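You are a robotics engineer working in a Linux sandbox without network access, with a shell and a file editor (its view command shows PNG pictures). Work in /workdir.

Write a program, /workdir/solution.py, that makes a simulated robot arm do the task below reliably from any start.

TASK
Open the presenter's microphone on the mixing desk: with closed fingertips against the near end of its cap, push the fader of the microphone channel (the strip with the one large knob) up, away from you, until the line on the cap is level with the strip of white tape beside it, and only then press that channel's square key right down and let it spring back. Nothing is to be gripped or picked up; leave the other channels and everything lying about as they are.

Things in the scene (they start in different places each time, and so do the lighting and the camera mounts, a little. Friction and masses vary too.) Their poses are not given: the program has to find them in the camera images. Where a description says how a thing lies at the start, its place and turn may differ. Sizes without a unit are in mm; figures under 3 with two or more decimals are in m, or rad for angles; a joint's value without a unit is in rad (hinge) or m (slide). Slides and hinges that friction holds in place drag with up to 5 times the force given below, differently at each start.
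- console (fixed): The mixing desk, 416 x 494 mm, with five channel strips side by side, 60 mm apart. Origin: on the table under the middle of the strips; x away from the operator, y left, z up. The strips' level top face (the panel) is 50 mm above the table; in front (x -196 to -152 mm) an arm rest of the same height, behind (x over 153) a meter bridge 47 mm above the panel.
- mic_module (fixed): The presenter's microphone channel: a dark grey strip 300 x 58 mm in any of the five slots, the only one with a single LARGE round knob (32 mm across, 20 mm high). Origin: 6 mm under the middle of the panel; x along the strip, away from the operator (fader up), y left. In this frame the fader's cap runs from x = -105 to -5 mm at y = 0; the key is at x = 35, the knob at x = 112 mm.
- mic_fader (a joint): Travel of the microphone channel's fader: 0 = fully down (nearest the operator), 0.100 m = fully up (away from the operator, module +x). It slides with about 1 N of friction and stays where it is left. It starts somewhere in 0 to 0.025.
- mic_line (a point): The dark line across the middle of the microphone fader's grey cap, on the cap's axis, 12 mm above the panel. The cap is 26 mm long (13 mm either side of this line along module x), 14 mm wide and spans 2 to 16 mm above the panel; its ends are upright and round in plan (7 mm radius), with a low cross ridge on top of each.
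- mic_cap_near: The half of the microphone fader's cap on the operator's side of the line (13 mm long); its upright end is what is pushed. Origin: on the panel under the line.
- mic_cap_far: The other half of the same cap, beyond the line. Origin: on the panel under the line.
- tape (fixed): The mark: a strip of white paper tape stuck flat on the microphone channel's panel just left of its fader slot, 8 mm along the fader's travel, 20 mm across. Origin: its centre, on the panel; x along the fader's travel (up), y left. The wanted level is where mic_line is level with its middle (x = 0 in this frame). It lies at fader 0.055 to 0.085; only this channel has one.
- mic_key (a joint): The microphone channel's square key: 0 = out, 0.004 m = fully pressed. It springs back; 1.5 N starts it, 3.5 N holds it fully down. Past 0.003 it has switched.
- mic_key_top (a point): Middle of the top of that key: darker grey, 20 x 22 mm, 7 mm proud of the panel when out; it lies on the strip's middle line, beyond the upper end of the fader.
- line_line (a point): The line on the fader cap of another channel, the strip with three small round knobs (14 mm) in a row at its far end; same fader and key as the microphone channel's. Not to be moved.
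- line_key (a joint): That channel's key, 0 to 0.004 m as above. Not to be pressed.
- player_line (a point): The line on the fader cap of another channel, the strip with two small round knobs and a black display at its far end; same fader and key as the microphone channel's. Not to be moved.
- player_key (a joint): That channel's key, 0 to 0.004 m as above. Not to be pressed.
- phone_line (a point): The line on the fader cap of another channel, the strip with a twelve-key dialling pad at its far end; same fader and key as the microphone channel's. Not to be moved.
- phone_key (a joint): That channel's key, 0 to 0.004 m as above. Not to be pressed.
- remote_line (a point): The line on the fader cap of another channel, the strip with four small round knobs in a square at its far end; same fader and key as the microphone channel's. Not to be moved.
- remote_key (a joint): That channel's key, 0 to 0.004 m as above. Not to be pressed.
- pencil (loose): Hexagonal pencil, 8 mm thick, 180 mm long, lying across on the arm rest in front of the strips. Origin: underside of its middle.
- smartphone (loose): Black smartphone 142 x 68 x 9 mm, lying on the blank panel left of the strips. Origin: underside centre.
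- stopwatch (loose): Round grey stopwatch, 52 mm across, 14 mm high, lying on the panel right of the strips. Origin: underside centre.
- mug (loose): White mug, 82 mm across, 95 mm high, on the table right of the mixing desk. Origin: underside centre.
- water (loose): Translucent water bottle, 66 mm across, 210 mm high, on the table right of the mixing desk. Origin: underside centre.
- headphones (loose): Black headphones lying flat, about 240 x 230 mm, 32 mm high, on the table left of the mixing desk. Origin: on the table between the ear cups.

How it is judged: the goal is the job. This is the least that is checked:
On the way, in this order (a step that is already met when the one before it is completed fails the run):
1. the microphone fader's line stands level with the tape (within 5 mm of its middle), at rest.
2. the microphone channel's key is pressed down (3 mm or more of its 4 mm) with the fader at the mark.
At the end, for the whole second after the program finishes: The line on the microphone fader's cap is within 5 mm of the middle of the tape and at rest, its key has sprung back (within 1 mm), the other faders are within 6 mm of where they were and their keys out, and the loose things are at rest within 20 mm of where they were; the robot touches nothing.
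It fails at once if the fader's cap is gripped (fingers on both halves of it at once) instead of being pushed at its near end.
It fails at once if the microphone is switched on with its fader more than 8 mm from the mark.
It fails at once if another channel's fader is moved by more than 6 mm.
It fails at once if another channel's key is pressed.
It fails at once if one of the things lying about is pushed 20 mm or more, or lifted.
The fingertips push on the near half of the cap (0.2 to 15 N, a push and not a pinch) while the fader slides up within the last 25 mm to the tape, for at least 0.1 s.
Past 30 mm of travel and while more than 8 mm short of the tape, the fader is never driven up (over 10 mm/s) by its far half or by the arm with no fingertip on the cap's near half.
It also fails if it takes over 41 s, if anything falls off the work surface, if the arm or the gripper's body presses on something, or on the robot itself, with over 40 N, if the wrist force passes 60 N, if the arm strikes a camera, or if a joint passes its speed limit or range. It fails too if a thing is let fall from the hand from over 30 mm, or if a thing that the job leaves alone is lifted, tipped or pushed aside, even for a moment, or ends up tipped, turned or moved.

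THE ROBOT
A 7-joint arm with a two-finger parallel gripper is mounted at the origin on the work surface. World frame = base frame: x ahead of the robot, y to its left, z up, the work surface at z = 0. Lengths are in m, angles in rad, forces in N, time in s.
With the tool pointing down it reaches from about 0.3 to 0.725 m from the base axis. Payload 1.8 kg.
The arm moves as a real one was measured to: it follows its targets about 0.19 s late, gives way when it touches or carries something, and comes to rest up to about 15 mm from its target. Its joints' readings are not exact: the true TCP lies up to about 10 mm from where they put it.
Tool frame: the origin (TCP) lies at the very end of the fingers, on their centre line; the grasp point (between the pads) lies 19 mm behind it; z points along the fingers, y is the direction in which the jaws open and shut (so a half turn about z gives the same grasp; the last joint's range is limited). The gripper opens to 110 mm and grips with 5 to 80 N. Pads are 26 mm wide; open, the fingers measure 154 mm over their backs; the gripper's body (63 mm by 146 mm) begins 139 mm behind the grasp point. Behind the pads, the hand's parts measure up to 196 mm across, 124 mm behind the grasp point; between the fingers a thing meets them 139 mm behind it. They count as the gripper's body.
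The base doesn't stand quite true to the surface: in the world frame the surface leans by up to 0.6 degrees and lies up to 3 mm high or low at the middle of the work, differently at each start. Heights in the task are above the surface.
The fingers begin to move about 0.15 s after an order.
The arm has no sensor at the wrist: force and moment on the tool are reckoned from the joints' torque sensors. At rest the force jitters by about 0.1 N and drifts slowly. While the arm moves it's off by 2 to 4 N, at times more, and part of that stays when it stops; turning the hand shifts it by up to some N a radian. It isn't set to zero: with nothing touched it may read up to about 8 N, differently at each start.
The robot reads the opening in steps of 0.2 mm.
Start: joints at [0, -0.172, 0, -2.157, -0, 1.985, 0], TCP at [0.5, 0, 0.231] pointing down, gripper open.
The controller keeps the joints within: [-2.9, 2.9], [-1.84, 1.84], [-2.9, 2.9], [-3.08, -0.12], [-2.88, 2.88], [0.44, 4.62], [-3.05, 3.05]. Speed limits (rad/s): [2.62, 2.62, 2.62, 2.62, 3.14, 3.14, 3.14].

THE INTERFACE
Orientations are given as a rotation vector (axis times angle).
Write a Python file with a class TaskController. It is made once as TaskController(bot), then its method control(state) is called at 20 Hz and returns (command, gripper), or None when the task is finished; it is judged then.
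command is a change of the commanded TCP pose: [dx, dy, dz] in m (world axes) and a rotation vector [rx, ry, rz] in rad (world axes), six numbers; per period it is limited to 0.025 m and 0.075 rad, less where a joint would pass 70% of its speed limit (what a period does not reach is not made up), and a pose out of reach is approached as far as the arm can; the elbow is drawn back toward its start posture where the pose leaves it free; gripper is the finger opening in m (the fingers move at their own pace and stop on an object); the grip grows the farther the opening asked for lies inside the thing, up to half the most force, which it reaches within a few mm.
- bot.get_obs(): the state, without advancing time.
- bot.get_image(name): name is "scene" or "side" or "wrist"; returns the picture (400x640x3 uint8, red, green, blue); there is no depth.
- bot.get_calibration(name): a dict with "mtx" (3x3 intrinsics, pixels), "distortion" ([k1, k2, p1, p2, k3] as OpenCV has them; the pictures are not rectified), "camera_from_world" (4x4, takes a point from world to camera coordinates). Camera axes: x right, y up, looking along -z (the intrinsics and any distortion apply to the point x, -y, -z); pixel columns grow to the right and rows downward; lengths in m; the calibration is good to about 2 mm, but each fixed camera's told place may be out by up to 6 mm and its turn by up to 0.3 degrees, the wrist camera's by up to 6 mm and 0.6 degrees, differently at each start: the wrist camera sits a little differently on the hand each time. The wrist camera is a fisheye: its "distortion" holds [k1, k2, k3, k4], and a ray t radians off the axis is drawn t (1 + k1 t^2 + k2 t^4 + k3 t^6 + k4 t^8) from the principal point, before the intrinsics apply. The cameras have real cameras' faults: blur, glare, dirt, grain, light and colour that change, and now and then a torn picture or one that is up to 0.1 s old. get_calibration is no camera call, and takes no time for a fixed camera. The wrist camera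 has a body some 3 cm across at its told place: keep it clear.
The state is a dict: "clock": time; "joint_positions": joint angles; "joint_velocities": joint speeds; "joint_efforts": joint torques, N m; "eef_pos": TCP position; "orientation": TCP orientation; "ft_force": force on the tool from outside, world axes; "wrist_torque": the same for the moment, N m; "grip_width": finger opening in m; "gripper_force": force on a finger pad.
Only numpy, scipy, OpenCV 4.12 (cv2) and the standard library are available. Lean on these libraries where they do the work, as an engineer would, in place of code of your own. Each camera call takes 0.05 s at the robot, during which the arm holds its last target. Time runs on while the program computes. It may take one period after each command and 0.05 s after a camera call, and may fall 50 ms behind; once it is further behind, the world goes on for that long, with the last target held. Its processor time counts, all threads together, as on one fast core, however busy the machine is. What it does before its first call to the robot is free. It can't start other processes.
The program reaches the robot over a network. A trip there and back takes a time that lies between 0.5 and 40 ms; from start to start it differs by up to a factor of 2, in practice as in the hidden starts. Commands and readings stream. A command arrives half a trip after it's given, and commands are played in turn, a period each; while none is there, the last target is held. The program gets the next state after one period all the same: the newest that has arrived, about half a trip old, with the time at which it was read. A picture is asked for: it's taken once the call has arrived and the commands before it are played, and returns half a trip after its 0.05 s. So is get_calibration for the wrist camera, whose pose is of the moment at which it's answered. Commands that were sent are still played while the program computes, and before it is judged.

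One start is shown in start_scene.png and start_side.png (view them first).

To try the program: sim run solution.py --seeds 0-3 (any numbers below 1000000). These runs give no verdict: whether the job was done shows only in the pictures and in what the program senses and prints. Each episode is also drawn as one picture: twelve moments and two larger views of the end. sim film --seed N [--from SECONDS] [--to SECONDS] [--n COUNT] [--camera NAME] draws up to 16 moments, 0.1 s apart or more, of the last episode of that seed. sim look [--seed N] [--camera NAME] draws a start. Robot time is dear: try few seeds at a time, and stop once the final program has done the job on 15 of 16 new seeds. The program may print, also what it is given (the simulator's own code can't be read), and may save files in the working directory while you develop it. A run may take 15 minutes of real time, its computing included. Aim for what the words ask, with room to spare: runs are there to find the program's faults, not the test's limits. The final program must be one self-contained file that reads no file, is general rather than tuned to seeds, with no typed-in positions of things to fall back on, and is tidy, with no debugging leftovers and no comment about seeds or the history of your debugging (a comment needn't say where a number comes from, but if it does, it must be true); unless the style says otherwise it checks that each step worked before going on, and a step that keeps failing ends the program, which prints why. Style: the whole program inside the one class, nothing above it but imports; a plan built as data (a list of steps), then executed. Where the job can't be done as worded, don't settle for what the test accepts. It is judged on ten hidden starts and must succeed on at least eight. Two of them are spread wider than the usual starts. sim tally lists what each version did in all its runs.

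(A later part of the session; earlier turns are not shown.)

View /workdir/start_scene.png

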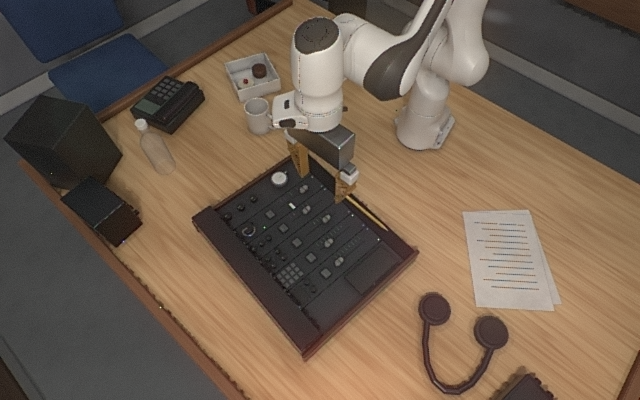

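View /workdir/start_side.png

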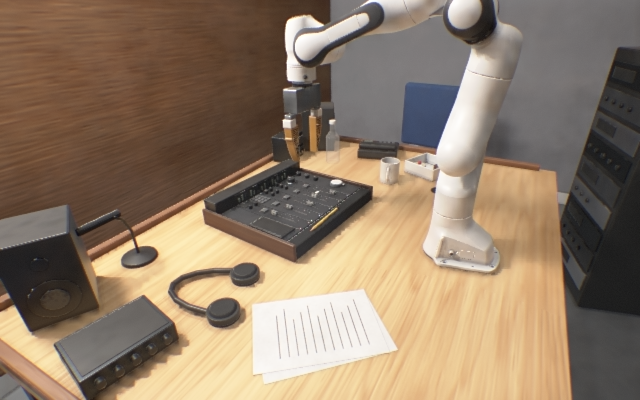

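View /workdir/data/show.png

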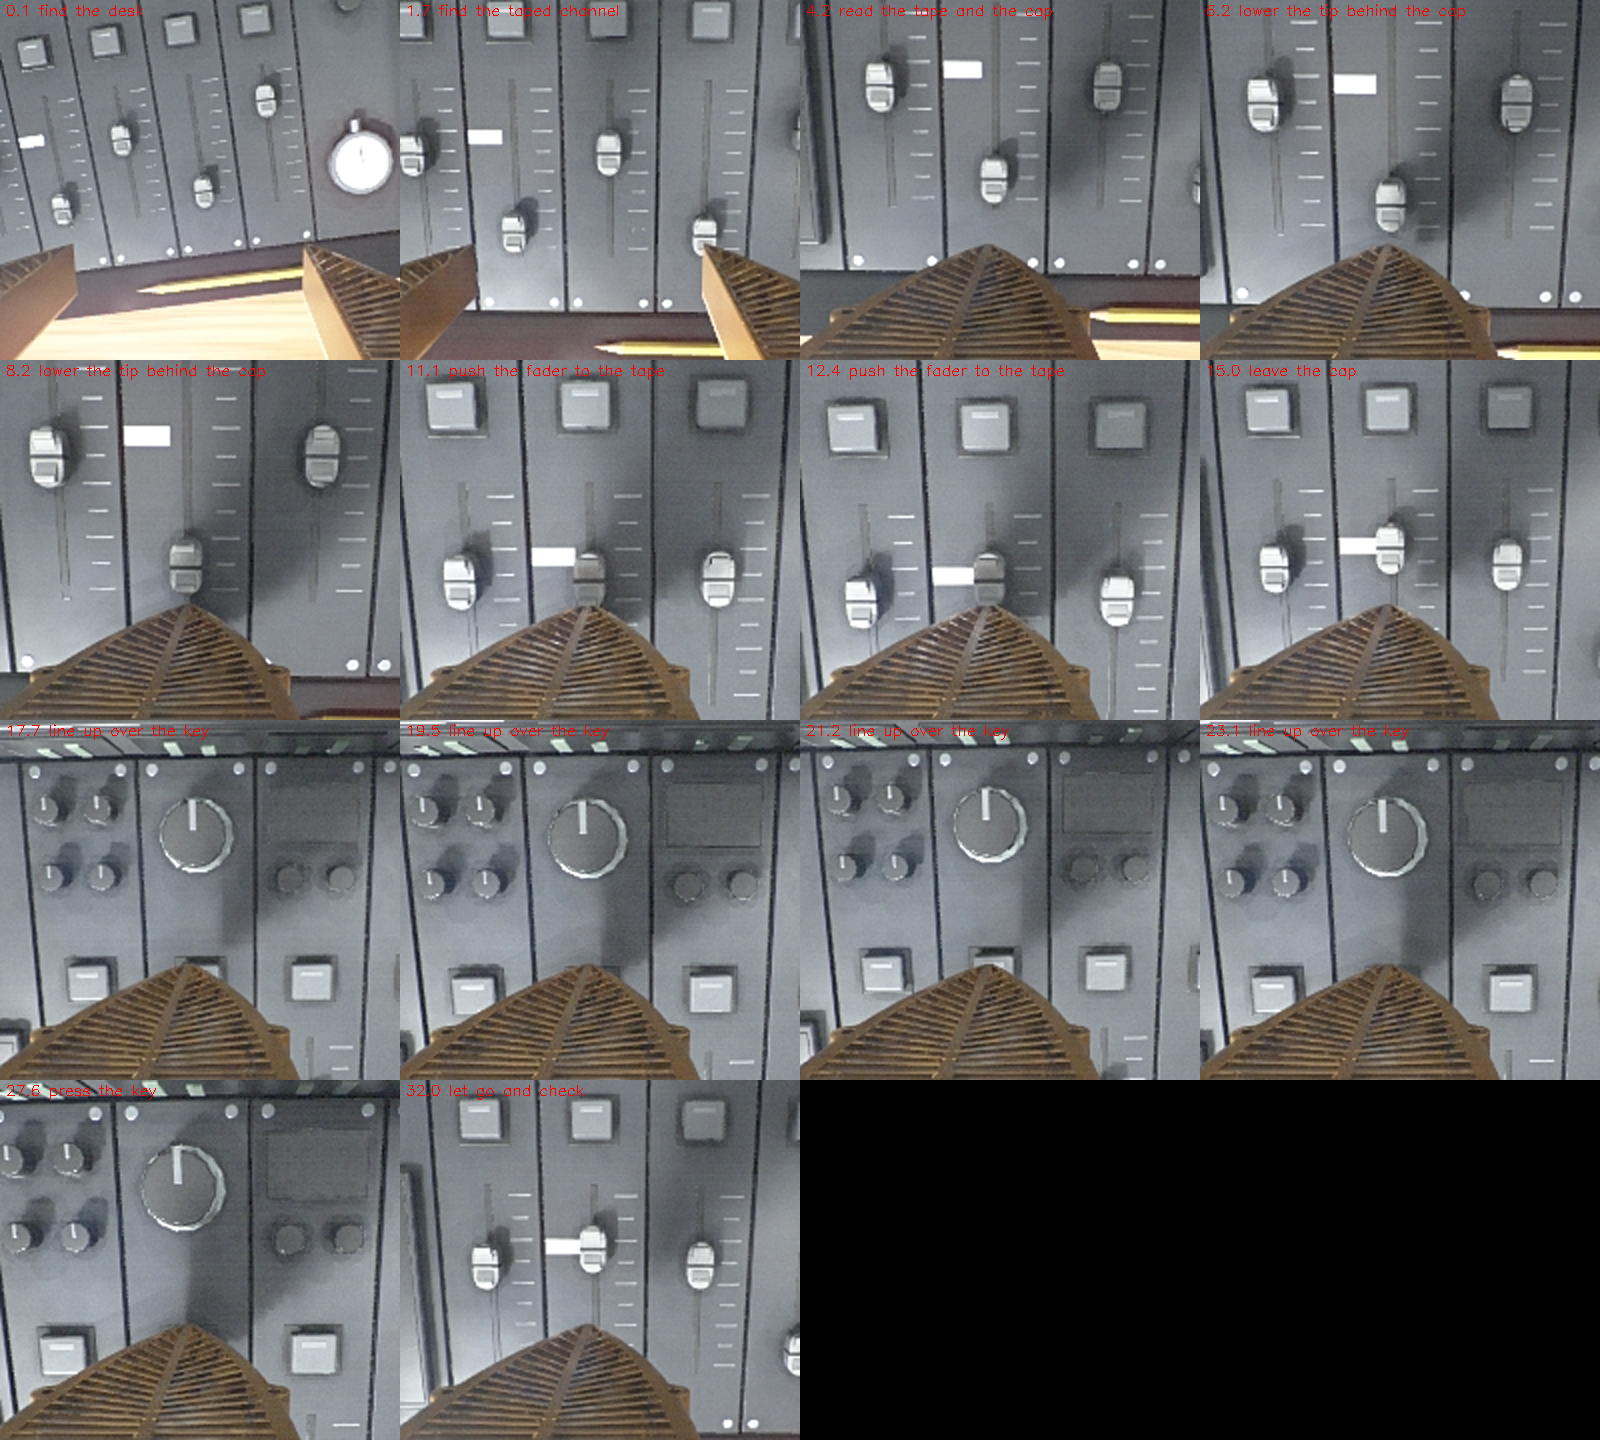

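```bash
cd /workdir; cat > kin.py <<'E'
import numpy as np
from scipy.spatial.transform import Rotation as R
DH=[(0,.333,0),(0,0,-1),(0,.316,1),(.0825,0,1),(-.0825,.384,-1),(0,0,1),(.088,0,1)]
def fk(q,L=.107):
    p=np.zeros(3);M=np.eye(3);O=[];Z=[]
    for (a,d,al),t in zip(DH,q):
        p=p+a*M[:,0];M=M@R.from_euler('XZ',[al*np.pi/2,t]).as_matrix();p=p+d*M[:,2];O.append(p);Z.append(M[:,2])
    p=p+L*M[:,2];Z=np.array(Z)
    return p,M,np.vstack([np.cross(Z,p-np.array(O)).T,Z.T])
E
python3 - <<'E'
import pickle,glob,numpy as np
from kin import *
np.set_printoptions(precision=1,suppress=True,linewidth=170)
for f in sorted(glob.glob('data/q*')):
  sh,log=pickle.load(open(f,'rb'))
  for st,c in log[::200]:
    p,M,J=fk(st['joint_positions']);print(M.T@(st['eef_pos']-p)*1e3,(R.from_matrix(M).inv()*R.from_rotvec(st['orientation'])).as_rotvec())
p,M,J=fk(st['joint_positions']);L=.107+(M.T@(st['eef_pos']-p))[2];print(L)
for st,c in log[::8]:
    p,M,J=fk(st['joint_positions'],L);e=np.r_[c-st['eef_pos'],(R.from_rotvec([np.pi,0,0])*R.from_rotvec(log[0][0]['orientation']).inv()*R.from_rotvec(log[0][0]['orientation'])*R.from_rotvec(st['orientation']).inv()).as_rotvec()]
    print('%.1f'%st['clock'],np.linalg.pinv(J)@e*1e3,st['joint_velocities']*1e3)
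E
```

```text
[ -0.   -0.  241.3] [ 0. -0. -0.]
[  0.   -0.  241.3] [ 0. -0.  0.]
[ -0.   -0.  241.3] [ 0. -0.  0.]
[  0.   -0.  241.3] [ 0. -0. -0.]
[  0.   -0.  241.3] [ 0. -0. -0.]
[  0.   -0.  241.3] [0. 0. 0.]
0.3483
0.0 [1.1 8.9 1.5 3.2 0.2 3.5 2.5] [ 0.   0.7 -0.4 -0.8 -0.1 -1.   0.1]
0.5 [ 7.2 48.1 10.2  6.5  2.4 42.2 21.9] [  0.1 121.6  40.9   0.8   0.5 122.4  -0.2]
0.8 [ 7.6 49.7 10.1 17.9  2.2 34.6 29.5] [ 28.6 135.9  22.2   0.1  -0.6 134.3  48.2]
1.2 [ 7.9 58.5  9.3 31.2  0.3 29.5 30.2] [ 30.8 142.8  16.1  29.2  -0.4 113.3  47.8]
1.6 [ 5.2 37.7  4.8 27.9 -1.8 12.  23.6] [ 33.8 154.5   9.3  53.   -0.5  93.1  41.9]
2.0 [ 2.9 14.6  2.2 15.7 -1.9  4.  18.9] [ 0.6  0.4  0.2 13.2  0.2  1.6  0.5]
2.6 [ 2.9 14.5  2.1 14.5 -2.   4.1 18.9] [ 1.  -0.   0.9  0.6  0.3  0.   0.9]
3.0 [ 2.4 14.5  1.7 14.4 -2.   4.1 18.4] [ 1.5 -0.1  0.7  0.6  0.8  0.3  0.5]
3.4 [ 2.1 14.6  1.4 14.4 -1.9  4.1 18.1] [ 1.4  0.1  0.6  0.5 -0.3 -0.9  1. ]
3.8 [ 1.9 14.6  1.2 14.5 -1.9  4.  17.8] [ 4.1 -0.  -3.6  0.1  0.   0.4 -0.1]
4.3 [  2.3 -14.    1.7 -21.4  -0.8  11.4  18.2] [ 4.5 -0.1 -3.   0.5 -0.5  0.4  1.3]
4.7 [  2.2 -60.6   1.8 -73.5   1.3  25.5  17.3] [   7.9  -97.    -0.6 -133.3   -0.2   -0.6    6.6]
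5.1 [  1.9 -62.2   2.1 -75.3   3.4  29.6  16.1] [   7.7 -150.5   -0.5 -175.1    0.1   24.     6.9]
5.5 [  0.8 -19.1   1.5 -25.3   3.3  20.7  14.6] [  4.  -30.8  -5.1 -28.7  -0.2   8.1   0.3]
5.9 [  1.1 -11.4   1.8 -29.4   2.9  31.2  14.9] [  2.3  -0.   -2.2 -13.5  -0.5  25.2   0. ]
6.3 [  1.1   1.7   1.9 -23.2   2.5  34.2  15.3] [  2.6   0.3  -2.7 -56.5   0.5  65.   -0.1]
6.7 [  1.1  13.2   2.  -15.5   2.   34.8  15.7] [  2.9  23.9  -2.9 -37.   -0.2  65.5  -0.6]
7.1 [  1.2  14.1   2.  -14.2   1.4  34.3  16. ] [  2.6  38.8  -3.  -27.8   0.6  64.6   0.7]
7.5 [  1.3  14.7   1.9 -13.7   1.   34.5  16.4] [  1.8  37.1  -1.1 -26.    0.1  64.1   0.6]
7.9 [ 1.4  7.8  1.8 -8.4  0.7 22.6 16.5] [  1.4  34.1  -1.4 -15.5  -0.3  38.9   0.1]
8.3 [ 1.4  4.4  1.8 -7.6  0.7 19.5 16.4] [ 1.9 -0.2 -1.8  1.1  0.6  0.5 -1.1]
8.8 [ 1.1 20.7  1.4 12.7  0.2 14.  15.9] [ 0.4  5.1 -2.4  0.6 -0.5 13.3 -0.3]
9.2 [ 1.1 30.5  1.4 28.4 -0.2  6.5 15.3] [-0.1 31.8 -1.4 39.5 -0.1  0.1 -0.3]
9.6 [ 1.2 31.   1.2 30.  -0.6  2.2 14.7] [-0.2 43.1 -1.7 48.6  0.3  0.3 -0.5]
10.0 [ 1.3 30.6  1.  31.4 -1.1 -2.3 14.2] [-0.1 41.4 -1.3 48.2 -0.3 -0.1  0.1]
10.4 [ 1.3 30.4  0.8 32.9 -1.5 -7.1 13.6] [-0.3 41.6 -2.3 47.9 -0.4  0.3  0.6]
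10.8 [  1.4  30.2   0.6  34.5  -1.8 -12.1  13. ] [ 0.4 41.9 -1.9 49.4  0.1  0.1 -0.4]
11.2 [  1.4  30.    0.4  36.1  -2.1 -17.3  12.4] [-0.4 41.  -1.4 49.5  0.2 -0.4  0.5]
11.6 [  1.3  29.8   0.1  37.8  -2.3 -22.7  11.7] [-0.2 40.8 -0.8 50.   0.2 -0.1 -0.1]
12.0 [  1.3  29.6  -0.1  39.6  -2.5 -28.4  11.1] [-0.3 40.6 -1.6 49.9  0.1 -0.7  0.4]
12.4 [  1.3  29.4  -0.3  41.5  -2.7 -34.3  10.5] [ 0.5 41.3 -0.9 50.6 -0.2 -0.4 -0.2]
12.8 [  1.6  17.3  -0.2  27.5  -2.8 -34.5  10.4] [-0.1  8.4 -0.6  6.4 -0.3  0.   0.4]
13.2 [  1.6  16.7  -0.2  27.1  -2.7 -34.5  10.4] [-0.3 -0.2 -0.   0.9  0.  -0.6 -0.5]
13.6 [  1.5  16.8  -0.2  27.1  -2.7 -34.6  10.4] [ 0.3  0.4 -0.1 -0.1 -0.3 -0.  -0.5]
14.0 [  2.4  16.9   0.4  27.3  -2.9 -34.6  11.9] [ 0.2 -1.   1.2 -0.5 -0.8  0.2  0.7]
14.4 [  4.7  17.5   2.   27.9  -3.4 -34.8  17.6] [11.2  0.4 -0.5  0.8  0.4  0.1  0.2]
14.8 [  5.3  17.8   1.9  28.2  -3.4 -35.1  22.5] [10.8  1.6 -0.   2.1  0.5 -0.2  7.6]
15.2 [  5.6  17.8   2.1  28.3  -3.5 -35.3  23.2] [12.3  1.6 -0.6  2.5 -0.1  0.1 12.6]
15.6 [  5.8  17.8   2.2  28.4  -3.5 -35.6  23.4] [12.7  1.7  0.1  2.4  0.3  0.2 13. ]
16.0 [  5.1  17.7   1.8  28.3  -3.4 -35.8  22.1] [12.6  1.9  0.5  3.1 -0.1  0.  12.9]
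16.4 [  4.   17.2   0.9  27.9  -3.2 -35.8  19.9] [-0.7  0.4 -0.2  0.9  0.9 -0.   0.2]
16.8 [  1.7  16.7  -0.8  27.1  -2.7 -35.7  15.6] [ 0.2 -0.5  0.3 -0.1  0.1  0.4 -0.9]
17.2 [ -1.   16.   -2.5  26.1  -2.  -35.4   9.8] [ -0.6  -0.2 -11.   -0.1   0.3   1.1  -0.1]
17.6 [ -1.9  15.3  -2.5  25.2  -1.  -35.1   3.8] [  0.1  -0.1 -10.6   0.   -0.2  -0.2  -0.5]
18.0 [ -3.1  14.6  -2.7  24.3  -0.  -34.8  -2.3] [ -0.3   0.4 -10.2  -0.6   0.7  -0.8  -0.5]
18.4 [ -4.2  14.   -3.   23.4   0.7 -34.5  -8.2] [-3.7 -0.2 -7.4 -0.4 -0.1 -0.1 -0.2]
18.8 [ -2.9  13.9  -1.6  23.2   0.8 -34.4  -9.6] [-3.5  0.1  0.5 -0.7  0.6 -0.2  0.7]
19.2 [ -2.9  12.8  -1.5  23.9   0.7 -36.2  -9.5] [ 0.1  0.1  0.7  0.5 -0.   0.1 -1.2]
19.6 [ -2.9   8.4  -1.6  25.3   0.7 -40.8  -9.5] [  0.6  -0.4  -0.3  12.3  -0.3 -15.1   0.2]
20.0 [ -2.9   4.2  -1.5  22.1   0.7 -41.1  -9.5] [  0.1   0.3   0.4  15.1   0.4 -16.6   0.5]
20.4 [ -2.8   0.1  -1.5  19.1   0.7 -41.4  -9.5] [ -0.3  -0.4  -0.5  14.6  -0.2 -17.6   0.2]
20.8 [ -2.7  -4.1  -1.5  16.2   0.6 -41.6  -9.4] [  0.2  -0.    0.6  14.8   0.2 -17.2  -0.4]
21.2 [ -2.7  -7.1  -1.5  12.6   0.6 -40.1  -9.4] [ -0.4  -0.7   0.   14.8  -0.8 -17.5   0.3]
21.6 [ -2.6  -6.5  -1.3  10.7   0.6 -37.7  -9.4] [ 0.2  0.1 -0.2 -0.1 -0.2 -0.3  0.2]
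22.0 [ -2.6  -3.4  -1.3   8.4   0.6 -32.3  -9.4] [-0.2  0.5  0.5  0.   0.8  0.1 -0.4]
22.4 [ -2.6   0.8  -1.3   5.5   0.6 -25.3  -9.4] [-0.4 -0.2  0.4 -0.5  0.3  0.4  0.3]
22.8 [ -2.6   4.9  -1.3   2.5   0.6 -18.1  -9.4] [-0.2  0.1 -0.1 -0.3 -0.   0.1  0.3]
23.2 [ -2.5   7.4  -1.2   0.3   0.6 -11.   -9.4] [-0.3 10.8 -0.7 -3.7  0.   0.1 -0.2]
23.6 [-2.5  7.3 -1.2 -1.6  0.6 -3.9 -9.4] [ 0.6  9.9 -0.4 -1.9 -0.2  0.6 -0.1]
24.0 [-2.5  4.8 -1.2 -1.6  0.5 -2.1 -9.4] [ 0.5  4.3  0.  -1.1  0.2  0.1 -0.6]
24.4 [-2.4  2.6 -1.1 -4.4  0.5 -1.3 -9.3] [ 0.1 -0.5 -0.6 -0.7  0.2  0.1 -0.5]
24.8 [ -2.2  -5.6  -0.9 -13.2   0.5   1.6  -8.8] [ -0.6  -0.2   0.2 -11.3  -0.1  -0.4   0.1]
25.2 [ -1.9 -13.6  -0.8 -19.9   0.4   4.5  -8.4] [  0.3  -0.3  -0.3 -10.8   0.8  -1.   -0.3]
25.6 [ -1.7 -21.7  -0.6 -26.8   0.3   7.5  -7.9] [-0.2 -0.6 -0.4 -9.8 -0.4  1.  -0.1]
26.0 [ -1.5 -25.5  -0.5 -30.6   0.2  10.3  -7.5] [ -0.3 -20.6   0.2 -25.9  -0.6   0.5  -0.2]
26.4 [ -1.3 -23.   -0.4 -28.3   0.2  12.3  -7.2] [ -0.1 -21.   -0.6 -25.8   0.3   0.3   0.1]
26.8 [ -1.3 -18.8  -0.4 -23.4   0.2  12.2  -7.1] [ 0.5 -1.1  0.  -0.8  0.7  0.5 -0.2]
```

```bash
cd /workdir; cat > fit.py <<'E'
import pickle,glob,numpy as np
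from kin import *
from scipy.optimize import least_squares
np.set_printoptions(precision=2,suppress=True,linewidth=170)
rows=[]
def add(st,c,att):
    q=st['joint_positions'];p,M,J=fk(q,.3483);e=np.r_[c-st['eef_pos'],(att*R.from_rotvec(st['orientation']).inv()).as_rotvec()]
    rows.append((np.linalg.pinv(J)@e,st['joint_velocities'],q,st['clock']))
f=sorted(glob.glob('data/q*'))[0]
sh,log=pickle.load(open(f,'rb'))
for st,c in log: add(st,c,R.from_rotvec([np.pi,0,0]))
n0=len(rows)
for tag,yaw in (('594_81',7.9),('654_-2',8.)):
  pics,log=pickle.load(open(f'data/r_{tag}.pkl','rb'))
  for n,st,tip,trim,ref in log:
    if n[:4] in('lowe','leav','line','clos'):add(st,ref+trim,R.from_euler('xz',[180,yaw],degrees=True))
dq,v,q,t=[np.array(a) for a in zip(*rows)]
acc=np.gradient(v,axis=0)/.05
Jf=np.array([fk(a,0)[2] for a in q]);Zs=np.array([fk(a,0)[1][:,2] for a in q])
def tau(p):
    J=Jf.copy();J[:,:3]+=np.cross(Jf[:,3:].transpose(0,2,1),Zs[:,None]*p[0]).transpose(0,2,1)
    K=np.einsum('nij,i,nik->njk',J,np.r_[[p[1]]*3,[p[2]]*3],J)+np.diag([40,30,50,25,35,25,10])
    return np.einsum('njk,nk->nj',K,dq-p[3]*v)
def res(p):
    T=tau(p);o=[]
    for k,j in enumerate((1,3,5)):
        m=(abs(v[:,j])>.006)&(abs(acc).max(1)<.15);o.append(T[m,j]-p[4+k]*np.sign(v[m,j])-p[7+k]-p[10+k]*v[m,j])
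    return np.concatenate(o)
for fix in (None,400,750):
  o=least_squares(lambda p:np.r_[res(p),0 if fix is None else p[1]-fix],[.107,750,15,.2,1,1,.5,0,0,0,0,0,0],loss='soft_l1',f_scale=.1,x_scale='jac');print(o.x,o.fun.std())
T=tau(o.x)
for i in range(0,len(T),14):print('%.1f'%t[i],T[i],(v[i]*1e3).round())
E
python3 fit.py
```

```text
[  0.18 109.81   4.14   0.08   0.62   0.53   0.72  -0.02  -0.04  -0.2    6.78   7.16   1.58] 0.19318583833801256
[  0.11 399.98  14.36   0.19   1.06   0.87   0.77   0.04  -0.11  -0.28   4.29   2.6   -0.17] 0.3203024126480265
[  0.09 749.98  26.33   0.22   1.64   1.22   0.82   0.09  -0.19  -0.37   3.38   0.29   0.22] 0.5414371463889956
0.0 [ 0.58  1.6   0.63 -0.65  0.05  0.    0.02] [-0.  0. -0.  1.  0. -0. -0.]
0.8 [1.1  1.59 1.3  0.73 0.41 0.55 0.56] [ 27. 145.  25.   0.   0. 139.  45.]
1.5 [1.26 2.58 1.52 1.01 0.22 0.58 0.53] [ 33. 154.  13.  46.  -0. 107.  48.]
2.2 [0.94 1.26 0.93 0.73 0.14 0.4  0.52] [-0. -1. -1.  6.  0. -0. -0.]
3.0 [0.47 1.11 0.47 0.9  0.14 0.45 0.54] [ 2. -0.  0.  1.  0. -0.  0.]
3.7 [0.34 1.05 0.36 0.98 0.14 0.47 0.54] [ 2. -0. -1.  0. -0. -0.  1.]
4.5 [ 0.32 -2.98  0.39 -2.62  0.22 -0.03  0.53] [  8.  -7.  -1. -33.   0.  -0.   6.]
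5.2 [ 0.06 -1.49  0.17 -0.53  0.4   0.74  0.51] [   8. -147.   -1. -172.   -0.   24.    6.]
5.9 [ 0.17  0.55  0.26 -2.56  0.38  0.34  0.52] [  3.  -0.  -2. -14.   0.  25.   0.]
6.6 [ 0.28  2.32  0.39 -1.82  0.35  0.33  0.52] [  2.  12.  -3. -44.   0.  64.  -0.]
7.3 [ 0.25  1.84  0.35 -1.61  0.31  0.37  0.53] [  3.  37.  -2. -28.   0.  64.  -0.]
8.0 [ 0.34  0.68  0.41 -0.81  0.29  0.5   0.53] [ 1. 18. -2. -0. -0. 10. -1.]
8.8 [0.23 1.88 0.28 0.46 0.26 0.54 0.51] [ 0.  5. -2.  0. -0. 13. -0.]
9.5 [0.32 1.77 0.36 1.08 0.18 0.38 0.45] [ 0. 42. -3. 48.  0. -0. -0.]
10.2 [0.29 1.79 0.3  1.06 0.14 0.05 0.41] [-0. 41. -1. 48. -0.  1.  1.]
10.9 [ 0.26  1.86  0.24  0.99  0.08 -0.32  0.37] [-0. 41. -1. 50.  1. -0.  1.]
11.6 [ 0.14  1.87  0.11  0.97  0.05 -0.7   0.35] [ 1. 41. -1. 51. -0. -0. -1.]
12.3 [ 0.12  1.82  0.05  1.03  0.01 -1.1   0.3 ] [ 0. 41. -1. 50. -0. -1.  0.]
13.0 [ 0.15  1.55  0.07  0.81  0.   -1.23  0.3 ] [-0. -1.  1. -0.  0.  0.  0.]
13.7 [ 0.19  1.5   0.1   0.84  0.01 -1.21  0.3 ] [-0.  0.  0.  0. -0. -1. -0.]
14.4 [ 0.73  1.6   0.72  0.83  0.06 -1.23  0.47] [12.  0.  0.  1.  0. -0.  0.]
15.1 [ 0.89  1.48  0.86  0.96  0.1  -1.2   0.55] [12.  2. -0.  1. -0. -1. 13.]
15.8 [ 0.97  1.66  0.93  0.77  0.09 -1.29  0.55] [13.  1.  1.  3.  0.  0. 13.]
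16.5 [ 0.92  1.57  0.8   0.84  0.1  -1.27  0.54] [ 1.  0. -0. -0.  0. -0.  0.]
17.2 [-0.61  1.54 -0.57  0.67  0.06 -1.29  0.35] [  1.   0. -11.   1.   0.  -0.  -0.]
17.9 [-1.    1.52 -0.9   0.51 -0.   -1.32  0.05] [  1.   0. -10.   1.   1.  -1.   0.]
18.6 [-0.76  1.52 -0.75  0.39 -0.07 -1.34 -0.24] [-8. -0. -4.  1.  0.  0.  0.]
19.3 [-1.05  0.7  -0.99  1.06 -0.06 -1.26 -0.21] [ 0. -1.  0. -1. -0. -2.  0.]
20.0 [-0.98 -0.3  -0.93  1.11 -0.07 -1.23 -0.21] [ -0.   0.  -0.  15.  -0. -17.  -1.]
20.7 [-0.98 -1.43 -0.92  1.33 -0.07 -1.17 -0.22] [  0.   0.  -0.  14.  -0. -18.   0.]
21.4 [-0.94 -1.63 -0.89  1.1  -0.08 -1.21 -0.22] [-0. -2.  0.  2. -0. -4. -0.]
22.1 [-0.89 -0.37 -0.85  0.14 -0.09 -1.23 -0.23] [-0.  0.  0. -0.  0.  0.  0.]
22.8 [-0.82  2.06 -0.76 -1.7  -0.08 -1.26 -0.23] [-0. -0. -1. -0. -0. -0. -1.]
23.5 [-0.83  1.91 -0.77 -1.57 -0.09 -0.71 -0.24] [-0. 11. -0. -2.  0. -0.  0.]
24.2 [-0.81  1.73 -0.75 -1.43 -0.1  -0.52 -0.24] [ 0.  1. -0. -1.  1.  0. -0.]
24.9 [-0.71  0.17 -0.65 -1.38 -0.09 -0.31 -0.23] [  1.  -1.  -0. -12.   0.   0.   0.]
25.6 [-0.48 -1.8  -0.44 -1.19 -0.09 -0.01 -0.22] [-0.  0.  0. -9.  0. -1. -0.]
26.3 [-0.22 -1.54 -0.19 -1.29 -0.09  0.16 -0.22] [ -1. -22.  -0. -26.  -0.  -0.  -0.]
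2.1 [ 1.71 -0.05  1.77 -0.07  0.31  0.65  0.3 ] [ 0.  1.  0.  0. -0.  0. -1.]
2.8 [-4.56 -5.98 -4.01  2.13  0.85  1.    0.5 ] [ 139.  -65.   72. -256.   -0.  165.  188.]
3.5 [ 0.72 -0.7   1.12 -1.68  0.85  0.41  0.51] [ 19.   1. -22.  -5.  -0.   0.   0.]
4.4 [ 0.32  2.31  0.49 -2.67  0.68  0.59  0.55] [ 7. -0. -7. -0.  0.  3. -0.]
5.1 [ 0.33 -1.54  0.72  1.37  0.25  0.8   0.5 ] [ 16.  76. -21.   0.  -0.  56.   0.]
5.8 [0.38 0.04 0.67 0.57 0.25 0.2  0.45] [ 13.  -0. -14.  15.  -1.  -0.   1.]
6.5 [ 0.35  3.2   0.58 -2.85  0.24  0.13  0.47] [ 11.   0. -10.   0.  -1.  -0.  -0.]
7.2 [ 0.48  0.61  0.65 -0.82  0.15  0.55  0.45] [  8.  23. -10.   0.  -1.  22.   1.]
7.9 [ 0.47  0.37  0.59 -0.05  0.16  0.61  0.46] [ 6.  1. -7. -0. -0.  0. -0.]
13.0 [-0.08 -3.68 -0.08  1.29 -0.22 -0.39 -0.16] [-0. -7. -1.  0. -0. -9.  0.]
13.7 [ 0.16 -0.8   0.14 -2.14 -0.18 -0.92 -0.14] [ -0. -68.   1. -80.   0.  -0.  -0.]
14.4 [ 0.53 -5.91  0.54  2.71 -0.16 -0.72 -0.11] [  1. -25.  -0.  -0.  -0.   0.  -1.]
15.2 [ 0.65 -0.83  0.65  1.3  -0.16 -1.   -0.08] [1. 1. 1. 1. 1. 1. 0.]
15.9 [-0.83  5.82 -0.54  1.52 -0.34 -1.16 -0.49] [  -0.  369.  -23.  471.    0. -102.    0.]
16.6 [-0.66  0.11 -0.44 -0.02 -0.15 -1.26 -0.4 ] [ -4.  76.   0. 124.  -0. -52.  -5.]
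17.3 [-0.83 -2.36 -0.57  0.57 -0.16 -1.13 -0.42] [ 0. -0.  0. -0. -0. -2.  0.]
18.0 [-1.41  2.78 -1.11 -3.48 -0.16 -0.83 -0.43] [ -5.   1.   0. -34.  -0.   1.  -5.]
18.7 [-0.57  1.73 -0.33  2.24 -0.17  0.97 -0.42] [-0. 42. -0. 30. -1. -0.  0.]
19.4 [-0.34  1.29 -0.12  0.44 -0.18  0.06 -0.42] [-0.  1. -0.  2. -0. -1.  0.]
20.2 [-0.1  -0.72  0.1  -2.1  -0.15 -1.44 -0.42] [ -1. -51.  -1.   0.  -1. -38.   1.]
20.9 [-0.   -1.45  0.16 -0.78 -0.16 -0.52 -0.4 ] [  0. -27.   0. -41.  -0.  -0.   0.]
21.6 [ 0.28  5.03  0.42 -2.93 -0.15 -0.04 -0.4 ] [ -1.   9.  -0. -24.  -1.  -0.  -0.]
22.3 [ 0.42  1.98  0.54  1.09 -0.15  0.37 -0.38] [-0. 43.  0. 69. -1. -1. -1.]
2.5 [ 0.35 -2.56  0.42 -1.19 -0.17  0.07 -0.53] [  0. -14.   1. -35.   1.   0.   0.]
3.7 [-0.38 -5.28 -0.56  3.58 -0.18  1.4  -0.44] [ -24.  -82.    1. -187.   -1.   82.  -25.]
4.4 [-0.93  0.15 -0.92 -1.09 -0.19  0.6  -0.46] [-1.  1.  0. -1.  0.  1. -2.]
5.2 [-0.7   5.74 -0.67 -4.98 -0.16  0.04 -0.45] [  0.  37.  -1. -50.  -1. 106.  -0.]
6.0 [-0.34  0.01 -0.29 -0.24 -0.15  0.58 -0.44] [-0. -1.  1.  1. -0.  2.  0.]
6.7 [ 0.24 -1.74  0.3   1.32 -0.17  0.58 -0.43] [-1.  0. -1.  6.  1. -0.  1.]
7.4 [ 0.19  4.26  0.22 -3.55 -0.12  0.37 -0.35] [0. 3. 3. 0. 0. 1. 0.]
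8.1 [ 0.22  0.95  0.29 -1.   -0.12  0.55 -0.33] [-0. 10.  1.  0.  0.  9. -0.]
8.8 [ 0.21  0.47  0.28 -0.35 -0.12  0.55 -0.34] [ 0. -0. -0.  0.  0.  0.  0.]
16.1 [-0.82 -4.77 -0.93  1.17  0.09  0.05  0.34] [  0. -29.   1.   1.  -0. -19.   1.]
16.8 [-1.05 -1.59 -1.02 -0.7   0.08  0.61  0.19] [  1. -39.  -3. -90.   0.  -0.   0.]
17.5 [-1.2  -5.59 -1.18  3.77  0.09  0.2   0.18] [  0. -30.  -1.  10.  -0.  -0.  -0.]
18.2 [-1.18 -1.88 -1.17 -1.55  0.09 -1.29  0.17] [-1. -3. -0. -0. -0. -7. -0.]
19.0 [-1.   -1.19 -1.01 -0.73  0.08 -0.88  0.17] [-0. -6.  0. -6.  0.  0. -0.]
19.7 [ 2.25  7.77  1.77  0.61  0.08 -1.18  0.62] [  23.  394.   13.  581.    0. -182.   13.]
20.4 [ 0.93 -0.41  0.4   0.74  0.06 -1.08  0.5 ] [ -1.  19.  -0.  55.  -0. -40.  -0.]
21.1 [ 0.05 -1.44 -0.31 -1.83  0.04 -1.35  0.48] [ -1. -23.   0.   0.  -0. -20.   0.]
21.9 [-1.22  0.79 -1.24 -0.26  0.02  0.59  0.41] [  0.   1.  -6. -61.  -0.  -0.  -1.]
22.6 [-1.15  2.15 -1.18  1.    0.03  0.1   0.34] [ -0.  89.   0. 117.   0.   0.   0.]
```

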